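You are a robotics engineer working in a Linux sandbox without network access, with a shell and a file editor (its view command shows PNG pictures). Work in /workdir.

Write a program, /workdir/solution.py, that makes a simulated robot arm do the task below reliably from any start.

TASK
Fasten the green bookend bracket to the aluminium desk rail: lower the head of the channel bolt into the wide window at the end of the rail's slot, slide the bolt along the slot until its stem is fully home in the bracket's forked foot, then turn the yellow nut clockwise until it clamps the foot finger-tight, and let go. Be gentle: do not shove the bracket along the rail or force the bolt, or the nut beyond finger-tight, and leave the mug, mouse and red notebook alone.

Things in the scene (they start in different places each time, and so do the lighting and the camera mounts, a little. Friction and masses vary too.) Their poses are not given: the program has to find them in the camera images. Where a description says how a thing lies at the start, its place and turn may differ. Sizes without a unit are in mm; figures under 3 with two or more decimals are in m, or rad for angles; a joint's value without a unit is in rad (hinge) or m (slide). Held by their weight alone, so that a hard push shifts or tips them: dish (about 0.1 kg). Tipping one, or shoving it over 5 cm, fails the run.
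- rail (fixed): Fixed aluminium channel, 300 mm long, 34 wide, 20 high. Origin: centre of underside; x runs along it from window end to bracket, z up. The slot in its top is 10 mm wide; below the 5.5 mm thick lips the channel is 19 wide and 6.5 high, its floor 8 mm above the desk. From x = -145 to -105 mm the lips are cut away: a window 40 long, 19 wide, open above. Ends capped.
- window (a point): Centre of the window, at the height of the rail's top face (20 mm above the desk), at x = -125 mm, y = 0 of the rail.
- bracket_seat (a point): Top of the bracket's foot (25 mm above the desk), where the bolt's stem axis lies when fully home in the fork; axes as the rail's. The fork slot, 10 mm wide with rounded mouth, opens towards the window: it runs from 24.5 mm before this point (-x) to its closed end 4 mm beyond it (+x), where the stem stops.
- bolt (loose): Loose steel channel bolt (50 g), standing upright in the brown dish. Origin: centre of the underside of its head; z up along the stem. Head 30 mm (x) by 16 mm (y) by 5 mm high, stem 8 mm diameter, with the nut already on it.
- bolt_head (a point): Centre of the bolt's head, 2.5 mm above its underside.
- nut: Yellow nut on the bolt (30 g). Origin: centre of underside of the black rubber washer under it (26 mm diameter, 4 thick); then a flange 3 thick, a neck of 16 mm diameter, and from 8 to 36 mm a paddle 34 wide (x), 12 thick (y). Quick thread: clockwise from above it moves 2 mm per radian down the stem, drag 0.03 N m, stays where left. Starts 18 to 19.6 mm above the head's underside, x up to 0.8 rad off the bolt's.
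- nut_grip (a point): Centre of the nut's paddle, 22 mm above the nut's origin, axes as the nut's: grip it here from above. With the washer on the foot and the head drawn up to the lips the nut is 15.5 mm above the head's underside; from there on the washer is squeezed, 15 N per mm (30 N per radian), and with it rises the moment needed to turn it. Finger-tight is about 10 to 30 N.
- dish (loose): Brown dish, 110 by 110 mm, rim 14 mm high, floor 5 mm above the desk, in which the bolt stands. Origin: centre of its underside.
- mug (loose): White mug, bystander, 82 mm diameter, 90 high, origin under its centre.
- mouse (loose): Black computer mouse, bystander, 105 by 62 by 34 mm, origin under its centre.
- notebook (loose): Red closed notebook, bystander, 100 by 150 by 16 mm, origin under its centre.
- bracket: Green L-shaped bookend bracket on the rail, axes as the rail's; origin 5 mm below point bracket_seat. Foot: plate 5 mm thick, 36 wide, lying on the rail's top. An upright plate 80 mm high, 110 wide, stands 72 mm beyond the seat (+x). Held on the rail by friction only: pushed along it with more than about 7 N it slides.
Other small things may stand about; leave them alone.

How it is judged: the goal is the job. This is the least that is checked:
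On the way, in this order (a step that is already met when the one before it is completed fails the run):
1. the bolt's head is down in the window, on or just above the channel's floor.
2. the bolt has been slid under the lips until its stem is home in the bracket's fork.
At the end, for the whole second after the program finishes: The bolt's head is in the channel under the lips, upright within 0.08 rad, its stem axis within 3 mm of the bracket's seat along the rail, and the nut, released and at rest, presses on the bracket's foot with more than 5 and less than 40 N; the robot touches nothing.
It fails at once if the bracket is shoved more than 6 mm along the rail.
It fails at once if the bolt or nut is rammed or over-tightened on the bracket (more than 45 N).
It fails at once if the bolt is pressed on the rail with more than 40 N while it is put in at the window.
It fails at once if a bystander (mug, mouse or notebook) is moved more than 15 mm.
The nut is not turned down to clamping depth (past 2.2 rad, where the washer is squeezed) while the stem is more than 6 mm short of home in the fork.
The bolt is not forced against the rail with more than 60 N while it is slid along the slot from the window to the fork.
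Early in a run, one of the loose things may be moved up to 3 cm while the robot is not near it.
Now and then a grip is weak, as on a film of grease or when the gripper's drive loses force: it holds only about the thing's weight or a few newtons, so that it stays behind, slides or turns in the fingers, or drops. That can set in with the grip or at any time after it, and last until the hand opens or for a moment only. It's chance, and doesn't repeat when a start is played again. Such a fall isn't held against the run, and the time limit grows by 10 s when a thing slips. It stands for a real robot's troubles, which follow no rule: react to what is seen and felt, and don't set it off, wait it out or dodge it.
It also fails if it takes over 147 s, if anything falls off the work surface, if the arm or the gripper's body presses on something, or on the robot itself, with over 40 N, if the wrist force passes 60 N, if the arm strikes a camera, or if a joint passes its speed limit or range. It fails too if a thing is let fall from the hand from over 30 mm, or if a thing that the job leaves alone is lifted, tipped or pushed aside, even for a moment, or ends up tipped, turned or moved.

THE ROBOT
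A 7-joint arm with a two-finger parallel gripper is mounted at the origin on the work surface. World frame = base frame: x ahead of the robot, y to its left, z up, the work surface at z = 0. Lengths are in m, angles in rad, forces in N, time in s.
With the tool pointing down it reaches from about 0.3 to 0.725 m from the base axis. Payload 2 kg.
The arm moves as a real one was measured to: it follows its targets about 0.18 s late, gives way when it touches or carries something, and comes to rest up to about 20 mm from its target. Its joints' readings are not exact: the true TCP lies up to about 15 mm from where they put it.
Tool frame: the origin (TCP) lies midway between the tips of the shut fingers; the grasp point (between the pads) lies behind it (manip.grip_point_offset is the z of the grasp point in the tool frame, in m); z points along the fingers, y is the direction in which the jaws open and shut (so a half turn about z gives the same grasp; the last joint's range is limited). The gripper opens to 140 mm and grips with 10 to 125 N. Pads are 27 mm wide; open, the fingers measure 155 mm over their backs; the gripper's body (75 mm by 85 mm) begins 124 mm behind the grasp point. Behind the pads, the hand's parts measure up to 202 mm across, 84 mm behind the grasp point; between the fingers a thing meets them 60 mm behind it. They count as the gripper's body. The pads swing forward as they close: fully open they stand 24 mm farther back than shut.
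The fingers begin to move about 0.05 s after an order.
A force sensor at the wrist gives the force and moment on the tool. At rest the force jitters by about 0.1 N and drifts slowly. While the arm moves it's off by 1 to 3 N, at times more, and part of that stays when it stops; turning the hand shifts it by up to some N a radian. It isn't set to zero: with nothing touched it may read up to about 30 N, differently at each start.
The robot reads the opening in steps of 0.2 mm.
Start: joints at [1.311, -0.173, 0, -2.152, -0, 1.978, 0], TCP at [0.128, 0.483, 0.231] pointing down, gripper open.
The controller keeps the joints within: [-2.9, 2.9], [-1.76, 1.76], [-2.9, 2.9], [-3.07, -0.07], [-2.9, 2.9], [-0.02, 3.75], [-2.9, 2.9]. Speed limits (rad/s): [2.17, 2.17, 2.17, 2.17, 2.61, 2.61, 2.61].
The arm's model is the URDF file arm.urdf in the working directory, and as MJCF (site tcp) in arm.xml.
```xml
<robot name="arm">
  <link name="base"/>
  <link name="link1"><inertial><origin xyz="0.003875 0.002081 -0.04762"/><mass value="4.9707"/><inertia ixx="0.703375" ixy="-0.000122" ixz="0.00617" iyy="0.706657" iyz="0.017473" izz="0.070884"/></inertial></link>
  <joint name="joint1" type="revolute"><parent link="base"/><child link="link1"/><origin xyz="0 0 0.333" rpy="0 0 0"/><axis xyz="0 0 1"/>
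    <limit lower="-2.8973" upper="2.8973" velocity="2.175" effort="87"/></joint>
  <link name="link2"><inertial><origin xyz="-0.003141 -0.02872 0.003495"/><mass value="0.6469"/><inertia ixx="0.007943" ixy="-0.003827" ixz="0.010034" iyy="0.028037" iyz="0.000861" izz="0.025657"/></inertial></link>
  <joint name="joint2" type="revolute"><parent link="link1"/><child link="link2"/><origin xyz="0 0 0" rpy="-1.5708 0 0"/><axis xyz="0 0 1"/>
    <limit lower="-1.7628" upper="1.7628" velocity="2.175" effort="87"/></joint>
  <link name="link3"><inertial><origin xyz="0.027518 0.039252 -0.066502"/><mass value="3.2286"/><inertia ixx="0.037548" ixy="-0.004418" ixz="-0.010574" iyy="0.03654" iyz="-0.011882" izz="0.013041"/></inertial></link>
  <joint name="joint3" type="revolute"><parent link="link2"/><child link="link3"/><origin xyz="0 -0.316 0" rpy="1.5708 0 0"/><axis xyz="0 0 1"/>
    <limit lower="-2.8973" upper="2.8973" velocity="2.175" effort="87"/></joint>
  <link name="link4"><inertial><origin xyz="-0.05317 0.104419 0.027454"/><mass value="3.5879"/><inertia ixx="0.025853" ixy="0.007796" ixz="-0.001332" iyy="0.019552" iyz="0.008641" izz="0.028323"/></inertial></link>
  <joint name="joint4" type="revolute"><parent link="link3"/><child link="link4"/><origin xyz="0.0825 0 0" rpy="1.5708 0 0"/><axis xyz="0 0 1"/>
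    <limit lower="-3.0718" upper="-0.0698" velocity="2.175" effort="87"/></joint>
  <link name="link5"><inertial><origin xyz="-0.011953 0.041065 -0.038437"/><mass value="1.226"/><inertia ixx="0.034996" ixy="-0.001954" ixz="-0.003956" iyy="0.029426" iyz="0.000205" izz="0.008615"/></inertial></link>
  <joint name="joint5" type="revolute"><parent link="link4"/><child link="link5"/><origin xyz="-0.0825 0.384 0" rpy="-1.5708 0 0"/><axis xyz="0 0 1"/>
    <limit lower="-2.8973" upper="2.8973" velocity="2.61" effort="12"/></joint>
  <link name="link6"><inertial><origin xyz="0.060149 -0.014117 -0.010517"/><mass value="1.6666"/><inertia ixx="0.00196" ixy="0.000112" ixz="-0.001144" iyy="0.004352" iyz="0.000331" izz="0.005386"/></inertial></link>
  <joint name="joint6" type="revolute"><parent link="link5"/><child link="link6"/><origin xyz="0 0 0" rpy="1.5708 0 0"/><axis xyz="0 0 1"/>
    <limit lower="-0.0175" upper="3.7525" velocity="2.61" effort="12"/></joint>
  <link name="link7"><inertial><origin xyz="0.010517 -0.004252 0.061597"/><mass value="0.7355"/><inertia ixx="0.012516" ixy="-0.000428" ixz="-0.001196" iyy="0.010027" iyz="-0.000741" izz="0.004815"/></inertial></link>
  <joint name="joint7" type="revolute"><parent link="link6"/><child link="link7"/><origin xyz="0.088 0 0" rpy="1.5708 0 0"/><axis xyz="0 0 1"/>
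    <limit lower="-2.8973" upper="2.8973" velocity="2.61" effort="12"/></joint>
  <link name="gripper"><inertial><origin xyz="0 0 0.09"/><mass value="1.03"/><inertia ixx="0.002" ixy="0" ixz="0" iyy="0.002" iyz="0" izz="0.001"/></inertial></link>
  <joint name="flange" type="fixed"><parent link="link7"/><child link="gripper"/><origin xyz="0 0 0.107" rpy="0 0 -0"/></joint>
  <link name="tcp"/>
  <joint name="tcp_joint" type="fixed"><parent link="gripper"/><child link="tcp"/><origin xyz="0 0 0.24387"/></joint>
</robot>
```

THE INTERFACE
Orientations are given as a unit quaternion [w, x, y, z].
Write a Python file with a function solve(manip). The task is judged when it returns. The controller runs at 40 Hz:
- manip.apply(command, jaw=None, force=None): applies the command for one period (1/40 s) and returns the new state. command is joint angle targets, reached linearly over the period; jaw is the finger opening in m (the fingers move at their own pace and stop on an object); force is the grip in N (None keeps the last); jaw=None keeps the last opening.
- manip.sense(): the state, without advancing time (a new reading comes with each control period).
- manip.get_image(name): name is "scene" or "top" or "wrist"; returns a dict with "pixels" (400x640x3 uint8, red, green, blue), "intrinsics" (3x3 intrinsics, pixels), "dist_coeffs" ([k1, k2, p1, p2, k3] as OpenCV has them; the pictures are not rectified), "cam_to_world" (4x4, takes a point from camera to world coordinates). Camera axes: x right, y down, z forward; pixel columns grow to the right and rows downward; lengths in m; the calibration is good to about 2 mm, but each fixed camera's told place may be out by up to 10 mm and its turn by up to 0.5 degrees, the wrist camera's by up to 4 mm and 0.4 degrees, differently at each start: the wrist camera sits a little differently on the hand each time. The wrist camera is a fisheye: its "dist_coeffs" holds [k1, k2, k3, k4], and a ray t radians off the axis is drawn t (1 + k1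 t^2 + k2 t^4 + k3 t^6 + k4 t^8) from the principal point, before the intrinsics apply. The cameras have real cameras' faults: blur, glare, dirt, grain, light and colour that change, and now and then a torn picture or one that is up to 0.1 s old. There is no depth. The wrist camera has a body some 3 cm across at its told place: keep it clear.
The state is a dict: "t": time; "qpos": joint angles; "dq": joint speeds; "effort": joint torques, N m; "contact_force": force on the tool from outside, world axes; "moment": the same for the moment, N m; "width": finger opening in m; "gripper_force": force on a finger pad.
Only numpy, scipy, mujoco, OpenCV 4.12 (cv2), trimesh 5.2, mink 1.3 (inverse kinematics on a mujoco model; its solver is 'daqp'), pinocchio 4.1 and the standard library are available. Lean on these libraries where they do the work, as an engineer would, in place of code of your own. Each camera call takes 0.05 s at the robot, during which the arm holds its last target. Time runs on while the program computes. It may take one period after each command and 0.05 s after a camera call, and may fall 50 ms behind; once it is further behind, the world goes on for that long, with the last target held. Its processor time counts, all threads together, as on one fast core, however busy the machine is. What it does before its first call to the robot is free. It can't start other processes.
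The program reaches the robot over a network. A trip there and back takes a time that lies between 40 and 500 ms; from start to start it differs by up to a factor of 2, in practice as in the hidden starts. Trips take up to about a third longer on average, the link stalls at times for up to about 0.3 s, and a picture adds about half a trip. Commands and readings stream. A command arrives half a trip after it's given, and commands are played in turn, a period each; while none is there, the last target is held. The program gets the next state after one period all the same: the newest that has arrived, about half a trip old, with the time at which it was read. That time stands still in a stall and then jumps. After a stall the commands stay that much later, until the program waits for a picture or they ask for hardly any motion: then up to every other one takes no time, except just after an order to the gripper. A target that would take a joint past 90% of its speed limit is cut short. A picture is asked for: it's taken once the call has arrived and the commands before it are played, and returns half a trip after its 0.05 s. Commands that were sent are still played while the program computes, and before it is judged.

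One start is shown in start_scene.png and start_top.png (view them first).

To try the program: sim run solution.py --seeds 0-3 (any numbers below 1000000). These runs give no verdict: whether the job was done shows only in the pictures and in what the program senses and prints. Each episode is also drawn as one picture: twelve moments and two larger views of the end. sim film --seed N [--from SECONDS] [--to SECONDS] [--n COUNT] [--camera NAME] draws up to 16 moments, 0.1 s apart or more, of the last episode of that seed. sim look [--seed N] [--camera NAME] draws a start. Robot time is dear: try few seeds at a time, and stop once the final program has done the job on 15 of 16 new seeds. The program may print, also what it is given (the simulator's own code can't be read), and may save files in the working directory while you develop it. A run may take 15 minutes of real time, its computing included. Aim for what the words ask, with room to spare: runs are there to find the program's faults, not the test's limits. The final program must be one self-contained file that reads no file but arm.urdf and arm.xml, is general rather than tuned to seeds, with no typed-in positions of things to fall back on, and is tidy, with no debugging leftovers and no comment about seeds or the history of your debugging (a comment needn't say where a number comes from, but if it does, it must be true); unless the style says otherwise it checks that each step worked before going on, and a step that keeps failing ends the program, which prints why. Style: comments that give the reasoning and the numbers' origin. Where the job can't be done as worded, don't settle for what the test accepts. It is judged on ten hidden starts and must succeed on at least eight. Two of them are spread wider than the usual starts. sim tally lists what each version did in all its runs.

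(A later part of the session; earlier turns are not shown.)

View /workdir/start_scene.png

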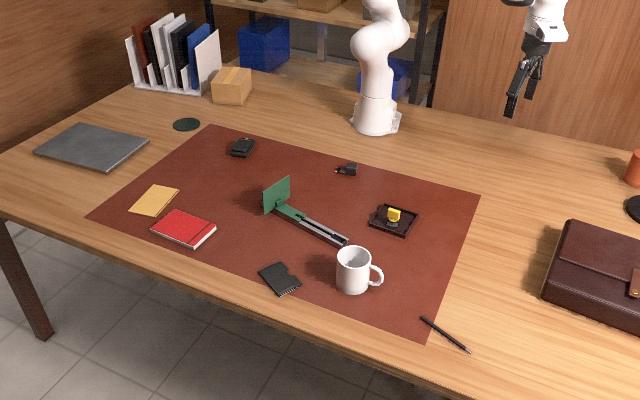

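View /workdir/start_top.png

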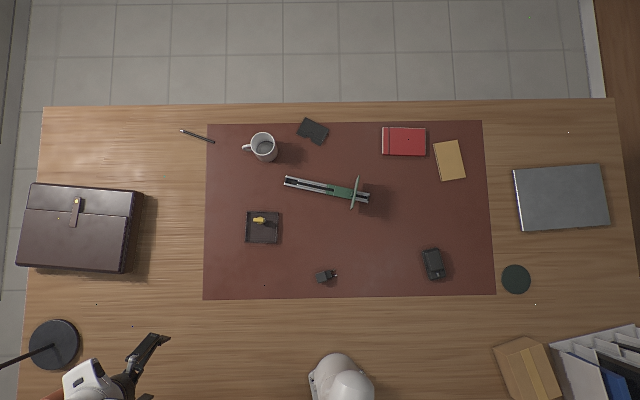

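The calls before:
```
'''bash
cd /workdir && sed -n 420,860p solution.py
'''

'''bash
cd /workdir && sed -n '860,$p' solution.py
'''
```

```text

def sample(image, pixels):
    u, v = np.moveaxis(pixels.astype(np.float32), -1, 0)
    return cv2.remap(image, u, v, cv2.INTER_CUBIC, borderMode=cv2.BORDER_REPLICATE)


class View:
    """One picture and its camera. Poses named `seen` are those of a thing in the camera's frame."""

    def __init__(self, arm, name):
        image = arm.picture(name)
        self.rgb = cv2.GaussianBlur(image["pixels"].astype(np.float32), (0, 0), 0.8)
        red, green, blue = np.moveaxis(self.rgb, -1, 0)
        yellow = np.minimum(red, green) - blue
        self.channels = np.dstack([green, green - red, -red, yellow])
        # For a wide search. As a share of the brightness, and capped at that of a washed-out face,
        # all faces of the nut are equally yellow, so no crease is taken for its outline.
        share = (yellow - 0.3 * np.abs(red - green)) / (np.minimum(red, green) + 25)
        self.hue = np.clip(100 * share, 0, 30)
        self.hue_channels = np.dstack([self.channels[..., :YELLOW], self.hue])
        self.matrix = np.array(image["intrinsics"], float)
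        self.distortion = np.array(image["dist_coeffs"], float)
        self.lens = cv2.fisheye if name == "wrist" else cv2
        self.told = np.array(image["cam_to_world"], float)
        self.q, self.width = arm.q, arm.state["width"]
        self.mount = inv(arm.forward(self.q)) @ self.told

    def project(self, seen, points):
        """Wrist camera only."""
        if not len(points):
            return np.zeros((0, 2))
        points = transform(seen, points)
        flat = points[:, :2] / np.maximum(points[:, 2:], 0.02)
        return cv2.fisheye.distortPoints(flat[None], self.matrix, self.distortion)[0]

    def point_at(self, camera, pixel, z):
        """Where the ray through a pixel is at height z."""
        flat = self.lens.undistortPoints(np.array([[pixel]], float), self.matrix, self.distortion)
        ray = camera[:3, :3] @ np.append(flat, 1)
        return camera[:3, 3] + ray * (z - camera[2, 3]) / ray[2]

    def plan(self, seen, xs, ys, step):
        """The plane z = 0 of a frame as a map: columns run along x, rows along y."""
        to_ray = seen[:3, [0, 1, 3]] @ [[step, 0, xs[0]], [0, step, ys[0]], [0, 0, 1]]
        size = [round((high - low) / step) + 1 for low, high in (xs, ys)]
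        maps = self.lens.initUndistortRectifyMap(self.matrix, self.distortion, np.eye(3),
                                                 inv(to_ray), size, cv2.CV_32FC1)
        return cv2.remap(self.rgb, *maps, cv2.INTER_LINEAR, borderMode=cv2.BORDER_REPLICATE)

    def silhouette(self, seen, parts, margin=0):
        mask = np.zeros(self.rgb.shape[:2], np.uint8)
        for part in parts:
            hull = cv2.convexHull(np.round(self.project(seen, part) * 8).astype(np.int32))
            cv2.fillConvexPoly(mask, hull, 1, shift=3)
        return cv2.dilate(mask, None, iterations=margin) if margin else mask

    def fingers(self, tool):
        return self.silhouette(tool, finger_parts(self.width), margin=2)

    def clear(self, pixels, hidden):
        """Which of the points lie in the picture and off the mask `hidden`."""
        u, v = np.round(pixels).astype(int).T
        rows, columns = hidden.shape
        inside = (u > 3) & (u < columns - 4) & (v > 3) & (v < rows - 4)
        return inside & (hidden[v.clip(0, rows - 1), u.clip(0, columns - 1)] == 0)

    def outline(self, seen, parts, colour, step=1.5 * MM):
        """Edge samples of the joint outline of convex parts."""
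        hulls = [cv2.convexHull(self.project(seen, part).astype(np.float32), returnPoints=False)
                 for part in parts]
        rows = []
        for k, (part, hull) in enumerate(zip(parts, hulls)):
            corners, samples = part[hull.ravel()], []
            for a, b in zip(corners, np.roll(corners, -1, axis=0)):
                length = np.linalg.norm(b - a)
                # Corners are rounded, and edges that point at the camera are seen short.
                seen_length = np.linalg.norm(np.cross(seen[:3, :3] @ (b - a), seen[:3, 3]))
                count = max(1, int(seen_length / np.linalg.norm(seen[:3, 3]) / step) - 1)
                for u in (np.arange(count) + 1) / (count + 1):
                    point = a + u * (b - a)
                    samples.append([*point, *(b - a) / length, *(point - part.mean(0)), colour])
            samples = np.array(samples)
            others = self.silhouette(seen, parts[:k] + parts[k + 1:], margin=1)
            rows.append(samples[self.clear(self.project(seen, samples[:, :3]), others)])
        return np.vstack(rows)

    def normals(self, seen, edges):
        """Where the edge samples should appear, and their outward normals in the picture."""
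        points = edges[:, :3]
        pixels, along, out = np.split(self.project(seen, np.vstack(
            [points, points + MM * edges[:, 3:6], points + 0.01 * edges[:, 6:9]])), 3)
        normals = (along - pixels)[:, ::-1] * [1, -1]
        normals *= np.sign(np.sum(normals * (out - pixels), axis=1, keepdims=True))
        return pixels, normals / (np.linalg.norm(normals, axis=1, keepdims=True) + 1e-9)

    def find_edges(self, seen, edges, radius):
        """The steepest fall within `radius` pixels of each sample: place, normal, whether found."""
        pixels, normals = self.normals(seen, edges)
        steps = np.arange(-radius - 1, radius + 1.25, 0.5)
        line = pixels[:, None] + steps[:, None] * normals[:, None]
        aside = normals[:, None, ::-1] * [1, -1]
        channels = self.hue_channels if radius > 2 else self.channels
        values = sum(sample(channels, line + k * aside) for k in (-1, 0, 1)) / 3
        profile = values[np.arange(len(edges)), :, edges[:, 9].astype(int)]
        fall = profile[:, :-2] - profile[:, 2:]
        best = fall[:, 1:-1].argmax(1)
        before, peak, after = (fall[np.arange(len(best)), best + k] for k in range(3))
        found = (peak >= np.maximum(before, after)) & (peak > max(2, 0.1 * np.median(peak)))
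        curvature = np.minimum(before - 2 * peak + after, -1e-3)
        offsets = steps[best + 2] + 0.25 * (before - after) / curvature  # top of a parabola
        return pixels + offsets[:, None] * normals, normals, found


def match_rail(view, camera, anchor, yaws, xs, ys):
    """Search about the frame `anchor` for the window end of the rail: (likeness, rail's pose).

    xs and ys bound the window's place in the anchor's frame, turned by each of the yaws.
    """
    step = 2 * MM
    x, y = np.meshgrid(np.arange(-40, 91, 2.0), np.abs(np.arange(-28, 29, 2.0)))
    hollow = (y < 5) & (x > -20) | (y < 9.5) & (np.abs(x) < 20)
    template = np.where((y < 17) & (x > -25), np.where(hollow, -0.2, 1), 0).astype(np.float32)
    template = cv2.GaussianBlur(template, (0, 0), 0.8)
    best = (-1, None)
    for yaw in yaws:
        frame = anchor @ turn(yaw)
        plan = view.plan(inv(camera) @ frame @ shift(z=RAIL_TOP), np.add(xs, (-0.04, 0.09)),
                         np.add(ys, (-0.028, 0.028)), step)
        scores = cv2.matchTemplate(plan[..., 1] + plan[..., 2], template, cv2.TM_CCOEFF_NORMED)
        _, score, _, (column, row) = cv2.minMaxLoc(scores)
        if score > best[0]:
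            best = score, frame @ shift(xs[0] + column * step - WINDOW_X, ys[0] + row * step)
    return best


def match_seat(view, camera, rail):
    """The seat's x on the rail, from where the bright lips give way to the green prongs."""
    first = WINDOW_X + 40 * MM
    plan = view.plan(inv(camera) @ rail @ shift(z=FOOT_TOP), (first, 0.12), (-0.014, 0.014), MM)
    green = greenness(plan)[np.r_[0:7, 22:29]].mean(0)
    rise = np.correlate(green, np.repeat([-1.0, 1.0], 25), "valid")
    return first + (rise.argmax() + 24) * MM + FORK_LENGTH


def peaks(score, count, spacing):
    """Columns and rows of the highest peaks of a map."""
    score = score.copy()
    for _ in range(count):
        peak = cv2.minMaxLoc(score)[3]
        cv2.circle(score, peak, spacing, float(score.min()), -1)
        yield peak


class Overview:
    """Rough places, to a centimetre or two, from a fixed camera."""

    XS, YS, STEP = (0.15, 0.85), (-0.6, 0.6), 3 * MM  # the part of the desk that can be reached

    def __init__(self, view):
        self.view = view
        self.plan = view.plan(inv(view.told) @ shift(z=0.04), self.XS, self.YS, self.STEP)

    def place(self, peak):
        return np.array([self.XS[0], self.YS[0]]) + self.STEP * np.array(peak)

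    def rail(self):
        """Tries every direction about the greenest spots: (likeness, rail's pose, seat's x)."""
        view, green = self.view, cv2.GaussianBlur(greenness(self.plan), (0, 0), 5)
        score, rail = max((match_rail(view, view.told, shift(*self.place(peak)),
                                      np.arange(0, 2 * np.pi, 0.07), (-0.32, -0.1), (-0.03, 0.03))
                           for peak in peaks(green, 2, 30)), key=lambda match: match[0])
        score, rail = match_rail(view, view.told, rail @ shift(WINDOW_X),
                                 np.arange(-0.08, 0.09, 0.02), (-0.01, 0.01), (-0.01, 0.01))
        return score, rail, match_seat(view, view.told, rail)

    def nuts(self):
        """Small yellow spots, the likeliest first. The top-hat drops anything over 40 mm wide."""
        yellow = cv2.GaussianBlur(np.maximum(yellowness(self.plan), 0), (0, 0), 1.2)
        spots = cv2.morphologyEx(yellow, cv2.MORPH_TOPHAT, np.ones((13, 13), np.uint8))
        return [self.place(peak) for peak in peaks(spots, 3, 25)]

    def mug(self):
        """The whitest patch that is wider than the rail and narrower than 13 cm."""
        white = cv2.GaussianBlur(self.plan[..., 2] - 0.6 * self.plan[..., 0], (0, 0), 2)
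        wide, wider = (cv2.morphologyEx(white, cv2.MORPH_OPEN, np.ones((n, n), np.uint8))
                       for n in (15, 43))
        score = cv2.GaussianBlur((wide - wider) * self.plan[..., 2], (0, 0), 6)
        return self.place(cv2.minMaxLoc(score)[3])


class Scene:
    """Iterated extended Kalman filter on edges in the wrist pictures.

    Seeing the fixed rail from several sides separates the camera's mount and the joints' offsets
    from the places of the things, so the estimates share one frame with the TCP that Arm steers.
    """

    MOUNT, JOINTS, RAIL, SEAT, NUT = slice(0, 6), slice(6, 13), slice(13, 16), 16, slice(17, 23)
    # Drawn afresh for each picture: a wobble of the camera; the pixels by which blur and glare
    # swell each thing; and how shading shifts the nut's outline and changes its size, which
    # therefore says little about its distance.
    WOBBLE, SWELL, SHADING = slice(23, 29), {"rail": 29, "bracket": 30, "nut": 31}, slice(32, 35)
    PER_PICTURE = [0.15 * MM] * 3 + [4e-4] * 3 + [0.4] * 3 + [0.3 * MM, 0.3 * MM, 0.03]
    GOOD_SHARE = 0.65  # of the edge samples near the model; clean views mostly give over 0.8
    EDGE_NOISE = 0.6  # pixels; several times the scatter, as neighbouring samples err alike

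    def __init__(self, arm):
        self.arm = arm
        self.x = np.zeros(35)
        self.P = np.eye(35)
        # The mount is out by up to 4 mm and 0.007 rad; 15 mm at the TCP is some 0.01 rad a joint.
        self.restart(self.MOUNT, 0, [2.3 * MM] * 3 + [0.004] * 3)
        self.restart(self.JOINTS, 0, 0.01)
        self.nut_guess = np.eye(4)  # in the tool frame while it is held, else in the world
        self.held = False
        self.twist = 0.4

    def restart(self, index, mean, sigma):
        self.x[index] = mean
        self.P[index, :] = self.P[:, index] = 0
        diagonal = np.arange(len(self.x))[index]
        self.P[diagonal, diagonal] = np.square(sigma)

    def loosen(self, index, sigma):
        diagonal = np.arange(len(self.x))[index]
        self.P[diagonal, diagonal] += np.square(sigma)

    def guess_rail(self, rail, seat):
        self.restart(self.RAIL, [*rail[:2, 3], yaw_of(rail)], [0.02, 0.02, 0.1])
        self.restart(self.SEAT, seat, 0.01)

    def guess_nut(self, nut, sigma, held=False):
        self.nut_guess, self.held = nut, held
        self.restart(self.NUT, 0, sigma)

    def face_nut(self, yaw):
        """The bolt is the same after a half turn: take the nut's x axis that is nearer to yaw."""
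        if abs(wrap(yaw - yaw_of(self.nut()))) > np.pi / 2:
            signs = np.ones(len(self.x))
            signs[self.NUT] = [-1, -1, 1] * 2
            self.nut_guess = self.nut_guess @ turn(np.pi)
            self.x, self.P = self.x * signs, self.P * np.outer(signs, signs)

    def rail(self, x=None):
        x, y, yaw = (self.x if x is None else x)[self.RAIL]
        return pose((x, y, 0), (0, 0, yaw))

    @property
    def seat(self):
        return self.x[self.SEAT]

    def nut(self, x=None):
        """The nut's pose: in the tool frame while it is held, else in the world."""
        return self.nut_guess @ pose(*np.split((self.x if x is None else x)[self.NUT], 2))

    def frames(self, view, x=None):
        """The poses of the camera in the world and of everything else in the camera's frame."""
        x = self.x if x is None else x
        mount = view.mount @ pose(*np.split(x[self.MOUNT] + x[self.WOBBLE], 2))
        camera = self.arm.forward(view.q + x[self.JOINTS]) @ mount
        world, tool = inv(camera), inv(mount)
        rail = world @ self.rail(x)
        nut = (tool if self.held else world) @ self.nut(x)
        if not self.held:
            right, down, farther = x[self.SHADING]
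            nut[:3, 3] += farther * transform(nut, NUT_MIDDLE) + [right, down, 0]
        return {"camera": camera, "tool": tool, "rail": rail, "bracket": rail @ shift(x[self.SEAT]),
                "nut": nut}

    def covered(self, view, seen, margin):
        """Mask of what washer and head hide of the nut, when a fallen bolt is seen from below."""
        below = inv(seen)[2, 3] < 0
        parts = [WASHER, transform(head_in_nut(self.twist), HEAD)] if below else []
        return view.silhouette(seen, parts, margin)

    def visible_edges(self, view, frames, name):
        seen, hidden = frames[name], view.fingers(frames["tool"])
        if name == "nut":
            edges = view.outline(seen, YELLOW_PARTS, YELLOW)
            hidden |= self.covered(view, seen, margin=2)
        else:
            edges = rail_edges(self.seat) if name == "rail" else BRACKET_EDGES
            # Where the wall under an edge faces the camera, its foot could be taken for the edge.
            sight = inv(seen)[:3, 3] - edges[:, :3]
            edges = edges[np.sum(edges[:, 6:9] * sight, axis=1) < 0.08 * sight[:, 2]]
            bolt = NUT_PARTS + [transform(head_in_nut(self.twist), HEAD)]
            hidden |= view.silhouette(frames["nut"], bolt, margin=4)
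        return edges[view.clear(view.project(seen, edges[:, :3]), hidden)]

    def misses(self, view, x, matches):
        """Distance in pixels from each edge found to where the state x puts it."""
        frames = self.frames(view, x)
        return np.concatenate([
            np.sum((view.project(frames[name], points) - pixels) * normals, axis=1)
            + x[self.SWELL[name]] for name, points, pixels, normals in matches])

    def fit(self, view, names, radii=(5, 3, 2)):
        """Fold in the edges of the named things. Returns the share of them that fit.

        The estimate is left as it was if that share is not enough, as in a torn picture.
        """
        self.restart(slice(self.WOBBLE.start, None), 0, self.PER_PICTURE)
        x, prior = self.x.copy(), inv(self.P)
        for radius in radii:
            frames, matches, counts = self.frames(view, x), [], {}
            for name in sorted(names, key=lambda name: name == "nut"):
                edges = self.visible_edges(view, frames, name)
                counts[name] = len(edges)
                if len(edges):
                    pixels, normals, found = view.find_edges(frames[name], edges, radius)
                    if found.any():
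                        matches.append((name, edges[found, :3], pixels[found], normals[found]))
            if sum(counts.values()) < 6 or not matches:
                return 0.0
            base = self.misses(view, x, matches)
            J = np.column_stack([self.misses(view, x + dx, matches) - base
                                 for dx in 1e-6 * np.eye(len(x))]) / 1e-6
            step = np.zeros(len(x))
            for scale in radius * np.array([1, 0.5, 0.3, 0.3]):  # Cauchy weights, ever stricter
                weights = 1 / (1 + ((base + J @ step) / scale) ** 2) / self.EDGE_NOISE ** 2
                information = prior + J.T * weights @ J
                step = -np.linalg.solve(information, J.T @ (weights * base) + prior @ (x - self.x))
            x += step
        close = np.abs(base + J @ step) < 1.3
        share = close.sum() / sum(counts.values())
        if "nut" in names and not self.held:  # its edges come last, and the rail's outnumber them
            found = len(matches[-1][1]) if matches[-1][0] == "nut" else 0
            share = min(share, close[len(close) - found:].sum() / max(counts["nut"], 1))
        if share >= self.GOOD_SHARE:
            self.x, self.P = x, inv(information)
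            self.arm.offsets = x[self.JOINTS].copy()
        return share

    def nut_in_place(self, view):
        """Whether the two ends of the held paddle, all that shows of it, are where they were.

        Shade and glare can drain an end of its yellow, so an edge in any channel will do, unless
        a far stronger yellow one lies a little farther off.
        """
        frames = self.frames(view)
        edges = self.visible_edges(view, frames, "nut")
        if not len(edges):
            return False
        pixels, normals = view.normals(frames["nut"], edges)
        steps = np.arange(-20, 21)
        profiles = sample(view.channels, pixels[:, None] + steps[:, None] * normals[:, None])
        ends = [end for end in (normals[:, 1] > 0.8, normals[:, 1] < -0.8) if end.any()]
        falls = [-np.gradient(profiles[end].mean(0), axis=0) for end in ends]
        return all(np.abs(fall[np.abs(steps) <= 2]).max() > 0.4 * fall[:, YELLOW].max()
                   for fall in falls)

    def try_nut(self, nut, sigma, views):
        """The mean share of edges that a guess of the nut would come to fit. Changes nothing."""
        trial = copy.copy(self)
        trial.arm, trial.x, trial.P = copy.copy(self.arm), self.x.copy(), self.P.copy()
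        trial.guess_nut(nut, sigma)
        return np.mean([trial.fit(view, ("nut",), (10, 6, 4, 2)) for view in views])

    def find_rail(self, view, first):
        """True if the rail was fitted. At first sight it may be 4 cm from where it is expected."""
        if first:
            camera = self.frames(view)["camera"]
            _, rail = match_rail(view, camera, self.rail() @ shift(WINDOW_X),
                                 np.arange(-0.1, 0.11, 0.02), (-0.04, 0.04), (-0.04, 0.04))
            self.guess_rail(rail, match_seat(view, camera, rail))
        radii = (6, 4, 3, 2) if first else (12, 6, 3, 2)
        return self.fit(view, ("rail", "bracket"), radii) >= self.GOOD_SHARE

    def yellow_blobs(self, view, near, reach):
        """Masks of the yellowest patch within `reach` of the place `near`, if of the nut's size.

        There are several, the likeliest first: a lenient one takes in faces that glare has washed
        out, a strict one parts the nut from wood behind it and from the glow in dark surroundings.
        """
        frames = self.frames(view)
        camera = frames["camera"]
        region = view.silhouette(inv(camera) @ shift(*near), [cylinder(reach / MM, (0, 50))])
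        fingers = view.fingers(frames["tool"])
        yellow = yellowness(view.rgb) * (1 - fingers)
        _, peak, _, (u, v) = cv2.minMaxLoc(cv2.blur(yellow, (7, 7)) * region)
        hue = cv2.GaussianBlur(view.hue, (0, 0), 1.0) * (1 - fingers)
        distance = np.linalg.norm(view.point_at(camera, (u, v), 0.03) - camera[:3, 3])
        pixel_area = (distance / view.matrix[0, 0] / MM) ** 2
        blobs = []
        for level in (0.5, 0.25, 2):
            mask = (hue > level * hue[v, u]) | (yellow > 0.35 * peak)
            labels = cv2.connectedComponents(mask.astype(np.uint8))[1]
            blobs.append((labels == labels[v, u]).astype(np.uint8))
        # The nut's outline covers some 600 to 1300 mm^2, depending on the side it is seen from.
        return [blob for blob in blobs if peak > 12 and 250 < blob.sum() * pixel_area < 1700]

    def match_nut(self, view, blobs, candidates):
        """Slide each candidate pose of the nut under the blobs: their overlaps and new poses."""
        frames = self.frames(view)
        camera, overlaps, poses = frames["camera"], [], []
        free = 1 - view.fingers(frames["tool"])

        def centre(mask, z):
            moments = cv2.moments(mask, binaryImage=True)
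            pixel = np.array([moments["m10"], moments["m01"]]) / max(moments["m00"], 1)
            return view.point_at(camera, pixel, z)

        def mask_of(nut):
            seen = inv(camera) @ nut
            return view.silhouette(seen, YELLOW_PARTS) & free & ~self.covered(view, seen, margin=0)

        def overlap(a, b):
            return cv2.countNonZero(a & b) / cv2.countNonZero(a | b)

        height = transform(candidates[0], NUT_MIDDLE)[2]
        targets = [centre(blob, height) for blob in blobs]
        for nut in candidates:
            nut = shift(*targets[0] - transform(nut, NUT_MIDDLE)) @ nut
            offset = centre(mask_of(nut), height)
            options = [shift(*target - offset) @ nut for target in targets]
            scores = [overlap(mask_of(option), blob) for option, blob in zip(options, blobs)]
            overlaps.append(max(scores))
            poses.append(options[np.argmax(scores)])
        return np.array(overlaps), poses

    def head_evidence(self, view, twists):
        """For each twist, how strongly the picture shows the edges of the head under the nut.

        Steel may look lighter or darker than the ground, so each straight edge counts with the
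        size of its summed step in brightness; grain averages out along it. An edge may lie two
        pixels aside, which leaves its direction to decide. The root lifts the shadows.
        """
        frames = self.frames(view)
        hidden = (view.silhouette(frames["nut"], NUT_PARTS + [cylinder(4, (-15, 0))], margin=2)
                  | view.fingers(frames["tool"]))
        brightness = np.sqrt(view.rgb.mean(2) + 10)
        corners = [(-15, -8), (15, -8), (15, 8), (-15, 8), (-15, -8)]
        sides = [flat_edges(ends, 5 * MM, BRIGHT, 0.8)[::2] for ends in itertools.pairwise(corners)]
        feet = [side - 5 * MM * np.eye(10)[2] for side in sides]
        edges = np.vstack(sides + feet)
        starts = np.cumsum([0] + [len(line) for line in sides + feet])[:-1]
        across = np.arange(-3, 3.1, 0.5)[:, None, None]
        evidence = np.zeros(len(twists))
        for k, twist in enumerate(twists):
            seen = frames["nut"] @ head_in_nut(twist)
            eye = inv(seen)[:3, 3]
```

```text
            eye = inv(seen)[:3, 3]
            # The foot of a side is an edge of its own only as far as that side faces the camera.
            facing = np.clip(2 * edges[:, 6:9] @ eye / eye[2] - 0.5, 0, 1)
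            weights = np.where(edges[:, 2] > MM, 1, facing)
            pixels, normals = view.normals(seen, edges)
            profile = sample(brightness, pixels + across * normals)
            steps = (profile[4:] - profile[:-4]) * weights * view.clear(pixels, hidden)
            evidence[k] = np.abs(np.add.reduceat(steps, starts, axis=1)).max(0).sum()
        return evidence


# ------------------------------------------------------------------------------------------------
# The job
# ------------------------------------------------------------------------------------------------

# Angles of the nut, clockwise from the rail. In line with the head it is 19.6 mm up, and it bears
# on the foot at 15.5 mm, 2.05 rad on; the head adds 0.1 rad of play in the channel. The moment is
# measured to start rising at 2.25 rad, and from there the clamping force grows by 30 N per rad.
BEARING = 2.25
FINGER_TIGHT = (BEARING + 10 / 30, BEARING + 30 / 30)
TIGHT = BEARING + 19 / 30
LOOSE = 0.9  # up to here the washer passes over the foot with 0.8 mm to spare
IN_DISH = (5 + 18.8) * MM  # the nut's height at the start: dish floor and mid-range on the stem


def seated_height(angle):
    """Of the nut above the desk, with the bolt in the channel.

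    The nut sinks until it meets the foot, stays while the head is drawn up to the lips, and sinks
    again as the washer is squeezed.
    """
    lowered = CHANNEL_FLOOR + NUT_START_HEIGHT - PITCH * angle
    return max(lowered, FOOT_TOP) - PITCH * max(angle - BEARING, 0)


class Job:
    OPENING = 36 * MM  # 12 mm of room beside the paddle, yet narrow enough to work by the bracket
    GRIP_FORCE = 60.0  # N; the paddle would need over 1 N m to prise that open
    GRIP_HEIGHT = 14 * MM  # fingertips above the nut's origin: clear of flange and neck (8 mm)
    VIEW_HEIGHT = 0.15  # fingertips clear the bracket (105 mm) even before calibration
    CARRY_HEIGHT = 44 * MM  # of the head: clears the rail even if it slides 22 mm down the pads
    BOLT_WEIGHT = 0.8  # N
    SENSOR_LEVER = 0.35  # m; measured ratio of the wrist's moment to a sideways force on the bolt
    # N m. Turning is measured to take 0.05 before the nut bears, and 0.24 per rad more after it.
    CLAMPING_MOMENT, MOMENT_LIMIT = 0.11, 0.29

    def __init__(self, arm):
        self.arm, self.scene = arm, Scene(arm)
        self.start = arm.tcp
        self.places = []  # where the bolt may be, the likeliest first
        self.dish_spot = None  # where it stood at first: a known free and level place
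        self.disturbed = False  # it has been handled, so it may lie anywhere and anyhow
        self.in_channel = False
        self.angle = 0.4  # of the nut, as last known; at first the middle of its starting range
        self.mug = self.facing = self.moment_swing = None  # set by survey()
        self.zero_force = self.zero_moment = None  # set by tare()
        self.grip_width = self.width_tolerance = None  # set with each grip

    def say(self, text):
        print(f"{self.arm.state['t']:5.1f} s  {text}")

    def run(self):
        self.survey()
        for _ in range(6):
            try:
                self.find_bolt()
                if self.in_channel and self.is_fastened():
                    return
                if tilt_of(self.scene.nut()) > 0.15:
                    self.stand_up()
                    continue
                self.grip()
                if not self.in_channel:
                    self.carry()
                    self.insert()
                self.slide_home()
                self.tighten()
                self.let_go()
                if self.is_fastened():
                    return
            except Setback as setback:
                self.say(f"{setback}; starting again from a new grip")
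                self.let_go()
        raise Failure("six grips were not enough")

    # ---- finding things ------------------------------------------------------------------------

    def look(self, *names):
        """Refine the scene from a wrist picture; a second one is taken if the first is bad."""
        for _ in range(2):
            if self.scene.fit(View(self.arm, "wrist"), names, (8, 4, 2)) >= Scene.GOOD_SHARE:
                return
        raise Setback(f"{', '.join(names)} not seen where expected")

    def survey(self):
        """Find the rail, and calibrate hand and camera on it from three sides."""
        arm, scene = self.arm, self.scene
        arm.jaw, arm.grip_force = self.OPENING, self.GRIP_FORCE
        arm.tick()
        for name in ("top", "top", "scene"):
            overview = Overview(View(arm, name))
            likeness, rail, seat = overview.rail()
            if likeness > 0.6:
                break
        else:
            raise Failure("no rail in the pictures of the fixed cameras")
        self.places, self.mug = overview.nuts(), overview.mug()
        scene.guess_rail(rail, seat)
        # The tool may face either way along the rail. Joint 7 is about the bearing less the
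        # tool's yaw: take the way that has it nearest to zero half way through the tightening.
        self.facing = min((0, np.pi), key=lambda facing: abs(
            wrap(bearing_of(rail) - (yaw_of(rail) + facing - TIGHT / 2))))
        good, sweep = 0, None
        for yaw in self.facing - np.array([0, 0.5, 1]) * np.pi:
            middle = scene.rail() @ shift((scene.seat + WINDOW_X) / 2, 0, self.VIEW_HEIGHT)
            with contextlib.suppress(OutOfReach):
                arm.move(middle @ turn(yaw) @ shift(0.03) @ DOWN)  # 30 mm on centres the picture
            good += any(scene.find_rail(View(arm, "wrist"), first=not good) for _ in range(2))
            sweep = sweep or len(arm.states)
        if good < 2:
            raise Failure("the wrist camera cannot make out the rail")
        # The zero of the moment sensor can swing with the hand's yaw by more than the nut's whole
        # moment. The hand has just turned freely through the same range as it will on the nut.
        states = arm.states[sweep:]
        self.moment_swing = np.linalg.lstsq([self.yaw_terms(state) for state in states],
                                            [state["moment"] for state in states], rcond=None)[0]
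        self.say(f"rail at {np.round(scene.rail()[:2, 3], 3)}, seat at x = {scene.seat / MM:.1f} mm")

    def likely_places(self):
        yield from self.places
        self.arm.move(self.start)  # out of the fixed cameras' way
        for name in ("top", "scene"):
            yield from Overview(View(self.arm, name)).nuts()[:2]

    def spot_bolt(self, place):
        """Look down on a place. If the nut is near it, estimate its pose and return the view."""
        arm, scene = self.arm, self.scene
        if self.in_channel:
            yaw, height = yaw_of(scene.rail()) + self.facing - self.angle, seated_height(self.angle)
        else:
            yaw, height = bearing_of(shift(*place)), IN_DISH
        standing = [shift(z=height) @ turn(a) for a in np.arange(16) * np.pi / 16]
        anyhow = self.disturbed and not self.in_channel
        for aside in (0, 0.04, -0.04):  # glare moves with the camera
            try:
                arm.move(shift(*place, self.VIEW_HEIGHT) @ turn(yaw) @ shift(y=aside) @ DOWN)
            except OutOfReach:
                return None
            view = View(arm, "wrist")
            blobs = scene.yellow_blobs(view, place, 0.13)
            if not blobs:
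                if aside:
                    return None
                continue
            overlaps, poses = scene.match_nut(view, blobs, standing)
            nut = poses[overlaps.argmax()]
            centred = np.linalg.norm(nut[:2, 3] - place) < 0.06  # else a finger may hide part of it
            place = nut[:2, 3]
            if centred and overlaps.max() > (0.4 if anyhow else 0.75):  # a good match gives 0.9
                scene.guess_nut(nut, [0.01, 0.01, 0.008 if anyhow else 0.7 * MM, 0.002, 0.002, 0.2])
                if anyhow or scene.fit(view, ("nut",)) >= Scene.GOOD_SHARE:
                    self.places = [place]
                    return view
        return None

    def find_bolt(self):
        """Leaves the nut's pose in the scene and, if the bolt stands free, its twist."""
        scene = self.scene
        above = next(filter(None, map(self.spot_bolt, self.likely_places())), None)
        if above is None:
            raise Failure("the bolt is nowhere to be seen")
        if not self.in_channel:
            views = [self.look_aslant(0, lean) for lean in (0.6, -0.6)]
            if self.disturbed:
                self.find_attitude([above] + views)
                if tilt_of(scene.nut()) > 0.15:
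                    return
                # It may have dropped into the window. On top of the rail the nut would be 39 mm up.
                x, y, z = self.nut_on_rail()[:3, 3]
                self.in_channel = abs(x - WINDOW_X) < 10 * MM and abs(y) < 4 * MM and z < 33 * MM
        if self.in_channel:
            scene.face_nut(yaw_of(scene.rail()) + self.facing - self.read_angle())
        else:
            scene.face_nut(bearing_of(scene.nut()))
            self.measure_twist(views)

    def look_aslant(self, yaw, lean):
        """A picture of the nut with the hand leaning sideways, as far as it can up to `lean`.

        At yaw 0 it leans across the arm's reach, which bends the arm least.
        """
        nut = self.scene.nut()
        target = shift(*transform(nut, NUT_MIDDLE)) @ turn(bearing_of(nut) + yaw) @ DOWN
        for angle in (lean, 0.6 * lean, 0):
            distance = (0.135 - target[2, 3]) / np.cos(angle)  # both fingers above the tall things
            with contextlib.suppress(OutOfReach):
                self.arm.move(target @ pose(rotvec=(angle, 0, 0)) @ shift(z=-distance))
                break
        view = View(self.arm, "wrist")
        if not self.disturbed:
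            self.scene.fit(view, ("nut",), (10, 5, 3, 2))
        return view

    def find_attitude(self, views):
        """Standing, leaning or lying? One outline can be ambiguous; three together are not."""
        scene = self.scene
        place = scene.nut()[:2, 3]
        sights = [(view, blobs) for view in views
                  if (blobs := scene.yellow_blobs(view, place, 0.04))]
        if len(sights) < 2:
            raise Setback("the bolt cannot be made out")

        eyes = [scene.frames(view)["camera"][:3, 3] for view, _ in sights]

        def ranked(candidates):
            """The poses, placed where the views agree, in the order of their mean overlap."""
            overlaps, poses = zip(*(scene.match_nut(*sight, candidates) for sight in sights))
            for k in np.argsort(-np.mean(overlaps, axis=0)):
                nut = poses[0][k].copy()
                nut[:3, 3] = intersect(eyes, [in_view[k][:3, 3] for in_view in poses])
                yield nut

        def refined(nut):
            steps = itertools.product((-0.2, 0, 0.2), repeat=3)
            return next(ranked([nut @ pose(rotvec=step) for step in steps]))

        def tipped(heading, tilt, roll):
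            return shift(z=18 * MM) @ turn(heading) @ pose(rotvec=(0, tilt, 0)) @ turn(roll)

        def merit(guess):
            return scene.try_nut(*guess, views)

        upright = next(ranked([tipped(a, 0, 0) for a in np.arange(16) * np.pi / 16]))
        best = upright, [0.005] * 3 + [0.002, 0.002, 0.2]
        if merit(best) < 0.85:
            # Lying flat, or with either end up on the rail or on the dish's rim. The paddle is
            # nearly square, so the edges have to decide between the best few.
            rough = ranked([tipped(*angles) for angles in itertools.product(
                np.arange(12) * np.pi / 6, (1.0, np.pi / 2, 2.1), np.arange(4) * np.pi / 4)])
            fallen = [(refined(nut), [0.005] * 3 + [0.15] * 3) for nut in itertools.islice(rough, 4)]
            best = max([best] + fallen, key=merit)
        scene.guess_nut(*best)
        shares = [scene.fit(view, ("nut",), (10, 6, 4, 2)) for view in views]
        if sorted(shares)[1] < Scene.GOOD_SHARE:
            raise Setback("the bolt's outline does not fit")

    def measure_twist(self, views):
        """How far the nut is turned from the head, which shows only in slanting views."""
        scene = self.scene
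        twists = np.arange(-0.9, 1.0, 0.02)
        evidence = sum(scene.head_evidence(view, twists) for view in views)
        leans = [-0.6, 0.6]  # more views, should glare and shade have spoilt those
        while evidence.max() < 2.2 * np.median(evidence):  # a clear view gives 4 or 5 times
            if not leans:
                raise Setback("the bolt's head cannot be made out")
            evidence += scene.head_evidence(self.look_aslant(0.7, leans.pop(0)), twists)
        scene.twist = twists[gaussian_filter1d(evidence, 1.5).argmax()]
        self.say(f"bolt at {np.round(scene.nut()[:2, 3], 3)}, nut {scene.twist:.2f} rad from the head")

    def obstacles(self):
        """The tall things, as upright cylinders: centre, radius (the mug's handle too), height."""
        plate = self.scene.rail() @ shift(self.scene.seat + 72 * MM)
        return [(self.mug, 0.08, 0.09), (plate[:2, 3], 0.056, 0.105)]

    def clearance(self, point, radius):
        """Roughly the gap between a ball and the nearest tall thing."""
        return min(max(np.linalg.norm(point[:2] - centre) - reach, point[2] - height)
                   for centre, reach, height in self.obstacles()) - radius

    def hand_clearance(self, tcp):
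        """The same for balls round fingers, linkage, gripper body, wrist and camera."""
        balls = [(0, -0.04, 0.03), (0, -0.1, 0.055), (0, -0.18, 0.05), (0, -0.28, 0.06),
                 (-0.08, -0.22, 0.025)]
        centres = [(transform(tcp, np.array([x, 0, z])), radius) for x, z, radius in balls]
        # Body, wrist and camera must also pass over low things such as the mouse, 34 mm high.
        headroom = min(centre[2] - radius - 0.034 for centre, radius in centres[2:])
        return min(headroom, *(self.clearance(centre, radius) for centre, radius in centres))

    # ---- where the bolt is, and what it feels --------------------------------------------------

    def nut_in_world(self):
        return self.arm.tcp @ self.scene.nut() if self.scene.held else self.scene.nut()

    def nut_on_rail(self):
        return inv(self.scene.rail()) @ self.nut_in_world()

    def head_height(self):
        return (self.nut_in_world() @ head_in_nut(self.scene.twist))[2, 3]

    def read_angle(self):
        """The nut's angle. Seen but not held, it is known only up to half turns."""
        angle = self.facing - yaw_of(self.nut_on_rail())
        self.angle += wrap(angle - self.angle, 2 * np.pi if self.scene.held else np.pi)
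< truncated lines 294-311 >
...elf, count):
        return np.mean([state["moment"] - self.yaw_terms(state) @ self.moment_swing
                        for state in self.arm.states[-count:]], axis=0)

    def tare(self):
        """Zero the wrist sensor; the arm must be at rest in free air."""
        self.arm.hold(0.2)
        self.zero_force, self.zero_moment = self.arm.mean("contact_force", 8), self.raw_moment(8)

    def support(self):
        return (self.arm.mean("contact_force") - self.zero_force)[2]

    def resistance(self):
        """Force against sliding towards the bracket. The moment shows it with far less noise."""
        moment = self.raw_moment(3) - self.zero_moment
        return moment @ self.scene.rail()[:3, 1] / self.SENSOR_LEVER

    def turning_moment(self):
        return (self.raw_moment(5) - self.zero_moment)[2]

    def grip_changed(self):
        """Fingers close on a bolt that has gone, and a failing drive shows in the pads' force."""
        return (abs(self.arm.state["width"] - self.grip_width) > self.width_tolerance
                or self.arm.mean("gripper_force", 3) < self.GRIP_FORCE / 3)

    def check_grip(self):
        if self.grip_changed():
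            state = self.arm.state
            self.places = [self.arm.tcp[:2, 3]]
            raise Setback(f"the grip has changed to {state['width'] / MM:.1f} mm "
                          f"and {state['gripper_force']:.0f} N")

    def move_bolt(self, goal, speed, stop=lambda: False):
        self.arm.move(goal, speed, lambda: self.grip_changed() or stop())
        self.check_grip()

    def check_hand(self, *names):
        """Refine the named things from a picture. True if the nut sits in the fingers as it did.

        So little of it shows that the pose from the grasp is kept unless it has plainly moved. If
        it has, its new place is estimated, taking it that it has mostly slid down or up.
        """
        scene = self.scene
        scene.loosen(Scene.SEAT, 0.5 * MM)
        for _ in range(2):
            view = View(self.arm, "wrist")
            self.check_grip()
            if scene.nut_in_place(view):
                scene.fit(view, names)
                return True
        scene.loosen(Scene.NUT, [MM, 0, 10 * MM, 0, 0.02, 0])
        if scene.fit(view, ("nut",), (16, 8, 4, 2)) < Scene.GOOD_SHARE:
            raise Setback("the bolt is askew in the fingers")
        return False

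    # ---- gripping and letting go ---------------------------------------------------------------

    def close_on(self, grasp, widths):
        """From just above the pose `grasp`, go down to it and close to a gap within `widths`."""
        arm, scene = self.arm, self.scene
        self.tare()
        if arm.move(grasp, 0.04, lambda: self.support() > 5):
            raise Setback("the fingers ran into something")
        arm.settle()
        if MM < arm.miss(grasp) and self.support() < 2:
            arm.place(grasp, MM)
        if self.dish_spot is None:
            self.dish_spot = scene.nut()[:2, 3]
        arm.free, arm.jaw, self.disturbed = False, 0.0, True
        arm.settle()
        if arm.state["width"] > widths[1] or arm.state["gripper_force"] < self.GRIP_FORCE / 2:
            arm.settle()  # the order may have been held up on the link
        self.grip_width = arm.state["width"]
        if not widths[0] < self.grip_width < widths[1]:
            raise Setback(f"the fingers closed to {self.grip_width / MM:.1f} mm, not on the paddle")
        return inv(arm.tcp) @ scene.nut()

    def grip(self):
        """Take the upright nut by its paddle."""
        arm, scene = self.arm, self.scene

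        def grasp():
            return scene.nut() @ shift(z=self.GRIP_HEIGHT) @ DOWN

        arm.move(shift(z=35 * MM) @ grasp(), 0.15)  # 13 mm above the paddle
        before = yaw_of(scene.nut())
        self.look("nut", *(("rail", "bracket") if self.in_channel else ()))
        if abs(wrap(yaw_of(scene.nut()) - before)) > 0.08:  # the twist would be out by as much
            raise Setback("the nut is not turned as it seemed")
        arm.move(shift(z=30 * MM) @ grasp(), 0.05)
        nut = self.close_on(grasp(), (7 * MM, 14 * MM))  # 12 mm, less some 3 mm that the pads yield
        self.width_tolerance = 1.5 * MM
        # The pads centre the paddle and square it up; along them it stays as it stood.
        scene.guess_nut(shift(nut[0, 3], 0, nut[2, 3]) @ DOWN,
                        [MM, 0.3 * MM, 0.7 * MM, 0.004, 0.01, 0.004], held=True)

    def route(self, goal):
        """Waypoints for the TCP with the bolt: up, then to goal; high if something is in the way."""
        start = shift(z=max(self.CARRY_HEIGHT - self.head_height(), 5 * MM)) @ self.arm.tcp
        if min(self.clearance(p, 0.03) for p in np.linspace(start[:3, 3], goal[:3, 3], 20)) > 0:
            return [start, goal]
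        return [shift(z=0.07) @ start, shift(z=0.07) @ goal, goal]

    def set_down(self, nut):
        """Lower the held bolt, from above the pose `nut`, until it stands."""
        self.arm.settle()
        self.tare()
        self.arm.free = False
        below = shift(z=-8 * MM) @ nut @ inv(self.scene.nut())
        self.arm.move(below, 0.015, lambda: self.support() > 1.5)
        self.arm.settle()
        self.places.insert(0, nut[:2, 3])

    def dish_stance(self, yaw):
        return shift(*self.dish_spot, IN_DISH) @ turn(yaw)

    def let_go(self):
        """Open the hand, with the bolt in the channel or back in the dish, and rise clear."""
        arm, scene = self.arm, self.scene
        arm.settle()
        in_hand = scene.held and arm.state["width"] > 5 * MM
        if in_hand and not self.in_channel and self.head_height() > 12 * MM:
            stance = self.dish_stance(yaw_of(self.nut_in_world()))
            for tcp in self.route(shift(z=30 * MM) @ stance @ inv(scene.nut())):
                arm.move(tcp, 0.15)
            self.set_down(stance)
        if scene.held:
            nut = self.nut_in_world()
            if self.in_channel:
                nut[2, 3] = seated_height(self.read_angle())
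                self.places = [nut[:2, 3]] + self.places
            scene.guess_nut(nut, [3 * MM, 3 * MM, 0.5 * MM, 0.004, 0.004, 0.1])
        if not arm.jaw:
            arm.jaw = max(self.OPENING, arm.state["width"] + 15 * MM)
        arm.push = np.zeros(3)
        arm.settle()
        arm.move(shift(z=np.clip(self.VIEW_HEIGHT - arm.tcp[2, 3], 0.01, 0.05)) @ arm.tcp, 0.1)
        arm.free, arm.jaw = True, self.OPENING

    def stand_up(self):
        """Put a fallen bolt back on its head in the dish.

        The hand cannot lie flat on the desk, so the turn is shared: it takes the paddle leaning
        towards the bolt's top, and sets it down leaning the other way.
        """
        arm, scene = self.arm, self.scene
        self.say("the bolt has fallen over")
        nut = scene.nut()
        heading = np.arctan2(nut[1, 2], nut[0, 2])
        lowest = transform(nut, np.vstack(NUT_PARTS))[:, 2].min()
        grasps = []
        for share, flip in itertools.product((0.47, 0.38, 0.56, 0.28), (np.pi, 0)):
            lean = share * tilt_of(nut)
            tips = transform(nut, np.array([0, 0, 20 * MM]))
            # The lower corner of a 27 mm pad has to stay off the ground.
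            tips[2] = max(tips[2] - 3 * MM, lowest + 13.5 * MM * np.sin(lean) + MM)
            grasps.append(shift(*tips) @ turn(heading) @ pose(rotvec=(0, lean, 0)) @ turn(flip) @ DOWN)
        arm.jaw = 60 * MM  # the paddle may lie flat, 34 mm wide
        grasp = self.first_possible(grasps, lambda tcp: arm.move(shift(z=0.1) @ tcp))
        arm.move(shift(z=35 * MM) @ grasp, 0.1)
        arm.settle()
        held = self.close_on(grasp, (7 * MM, 38 * MM))
        held[1, 3] = 0
        scene.guess_nut(held, [MM] * 3 + [0.1] * 3, held=True)
        self.width_tolerance = 5 * MM  # held by its corners, the paddle may still settle
        arm.push = np.array([0, 0, self.BOLT_WEIGHT])
        self.move_bolt(shift(z=0.13) @ arm.tcp, 0.12)
        arm.free = True
        # Set it down with the hand across the arm's reach, where the wrist has most room.
        stances = [self.dish_stance(yaw) for yaw in np.arange(16) * np.pi / 8]
        tcps = sorted((stance @ inv(held) for stance in stances), key=lambda tcp: abs(
            np.linalg.norm(transform(tcp, np.array([0, 0, -0.35]))[:2]) - 0.5))
        tcp = self.first_possible(tcps, lambda tcp: self.move_bolt(shift(z=0.1) @ tcp, 0.15))
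        self.move_bolt(shift(z=15 * MM) @ tcp, 0.1)
        self.set_down(tcp @ held)
        self.let_go()

    def first_possible(self, tcps, approach):
        """Approach the first of the poses that is clear of the tall things and can be reached."""
        for tcp in tcps:
            if self.hand_clearance(tcp) > 0.005 and abs(wrap(bearing_of(tcp) - yaw_of(tcp))) < 2.4:
                with contextlib.suppress(OutOfReach):
                    self.arm.solve_path(self.arm.line(tcp))
                    approach(tcp)
                    return tcp
        raise Failure("there is no room to stand the fallen bolt up")

    # ---- fastening -----------------------------------------------------------------------------

    def carry(self):
        arm = self.arm
        lifted, *onward = self.route(self.holding_head_at(WINDOW_X, 0, self.CARRY_HEIGHT))
        self.check_grip()
        arm.push = np.array([0, 0, self.BOLT_WEIGHT])
        self.move_bolt(lifted, 0.08)
        arm.free = True
        for tcp in onward:
            self.move_bolt(tcp, 0.15)

    def insert(self):
        """Lower the head into the window, which leaves it 1.5 mm a side or 0.1 rad of yaw.

        If it lands on the rail instead, lift it and try a little turned or to one side.
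        """
        arm, firm = self.arm, True
        for y, yaw in [(0, 0), (0, 0.1), (0, -0.1), (1.5 * MM, 0), (-1.5 * MM, 0)]:
            firm &= self.check_hand("rail")
            above = self.holding_head_at(WINDOW_X, y, RAIL_TOP + 5 * MM, yaw)
            arm.place(above, 0.6 * MM, stop=self.grip_changed)
            self.check_grip()
            self.tare()
            arm.free = False
            # Aiming 4 mm below the floor presses on it with 2 to 4 N.
            arm.move(self.holding_head_at(WINDOW_X, y, CHANNEL_FLOOR - 4 * MM, yaw), 0.015,
                     lambda: self.support() > 4)
            arm.settle()
            self.check_grip()
            self.say(f"head lowered to {self.head_height() / MM:.1f} mm")
            if self.head_height() < (CHANNEL_FLOOR + RAIL_TOP) / 2:
                self.in_channel, self.angle = True, self.scene.twist
                if not firm:
                    raise Setback("the bolt slid in the fingers on the way")
                return
            self.move_bolt(shift(z=5 * MM) @ above, 0.04)
            arm.free = True
        raise Setback("the head does not go into the window")

    def turn_nut(self, angle, speed, stop=lambda: False):
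        """Turn the nut about the stem's own axis, following it up or down the thread."""
        start = self.read_angle()
        x, y, z = self.nut_on_rail()[:3, 3]
        poses = [self.holding_nut_at(x, y, z + seated_height(a) - seated_height(start), a)
                 for a in np.linspace(start, angle, 9)[1:]]
        self.arm.follow(poses, abs(angle - start) / speed, lambda: self.grip_changed() or stop())
        self.arm.settle()
        self.read_angle()
        self.check_grip()

    def slide(self, x, speed, limit):
        goal = self.holding_nut_at(x, 0, self.nut_on_rail()[2, 3], self.angle)
        self.move_bolt(goal, speed, lambda: abs(self.resistance()) > limit)

    def slide_home(self):
        """Slide the head along the channel's floor until the stem is felt and seen to be home."""
        arm, scene = self.arm, self.scene
        if self.read_angle() > LOOSE + 0.3 and self.short_of_home() < 1.5 * MM:
            return  # gripped anew half way through the tightening
        # 1 N down keeps the head below the lips.
        arm.push = np.array([0, 0, -1.0])
        for attempt in range(3):
            if self.angle > (0.5 if attempt else LOOSE):
                self.turn_nut(0.4, 0.7)
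            firm = True
            # The washer comes over the prongs 37.5 mm before the seat; until then only the fixed
            # rail can be met.
            if self.short_of_home() > 50 * MM:
                self.slide(scene.seat - 42 * MM, 0.03, 5)
                firm = self.check_hand("rail", "bracket")
            if firm and self.short_of_home() <= 50 * MM:
                # Aiming 4 mm beyond the seat presses on it with about 2 N. Should anything catch
                # earlier, the arm goes on for some 0.6 s and adds 3 N: still under the 7 N that
                # would shift the bracket.
                self.slide(scene.seat + 4 * MM, 0.01, 2.5)
                arm.settle()
                firm = self.check_hand("rail", "bracket")
            short, resistance = self.short_of_home(), self.resistance()
            if not firm or short < -2 * MM:  # only a slipping hand gets past the seat
                raise Setback("the bolt has moved in the fingers")
            self.say(f"stem {short / MM:.1f} mm from home, resisting with {resistance:.1f} N")
            if short < 1.5 * MM and resistance > 0.7:  # sliding freely takes about 0.4 N
                return
            self.slide(max(self.nut_on_rail()[0, 3] - 12 * MM, WINDOW_X), 0.02, 6)
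            arm.settle()
        raise Setback("the bolt sticks in the slot")

    def tighten(self):
        """Turn to the angle that gives 19 N; the moment confirms the clamping and limits it."""
        self.arm.push = self.scene.rail()[:3, :3] @ [1.0, 0, -1.0]  # 1 N keeps the stem home
        moments = [0.0]

        def too_hard():
            moments.append(self.turning_moment())
            return moments[-1] > self.MOMENT_LIMIT

        for angle in (TIGHT, FINGER_TIGHT[1] - 0.1):
            self.turn_nut(angle, 0.4, too_hard)
            self.say(f"nut turned to {self.angle:.2f} rad with {max(moments):.2f} N m")
            if max(moments) > self.CLAMPING_MOMENT:
                return
        raise Failure("the nut does not come to bear on the foot")

    def is_fastened(self):
        """Whether the released nut is seen at the seat and turned finger-tight."""
        self.scene.loosen(Scene.SEAT, 0.5 * MM)
        self.look("nut", "rail", "bracket")
        short, angle = self.short_of_home(), self.read_angle()
        self.say(f"hands off, the stem is {short / MM:.1f} mm from home, nut at {angle:.2f} rad, "
                 f"seat at x = {self.scene.seat / MM:.1f} mm")
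        return short < 2 * MM and FINGER_TIGHT[0] < angle < FINGER_TIGHT[1]


def solve(manip):
    arm = Arm()
    arm.connect(manip)
    job = Job(arm)
    try:
        job.run()
        job.say("done")
    except Failure as failure:
        job.say(f"giving up: {failure}")
        with contextlib.suppress(Failure):
            job.let_go()
```

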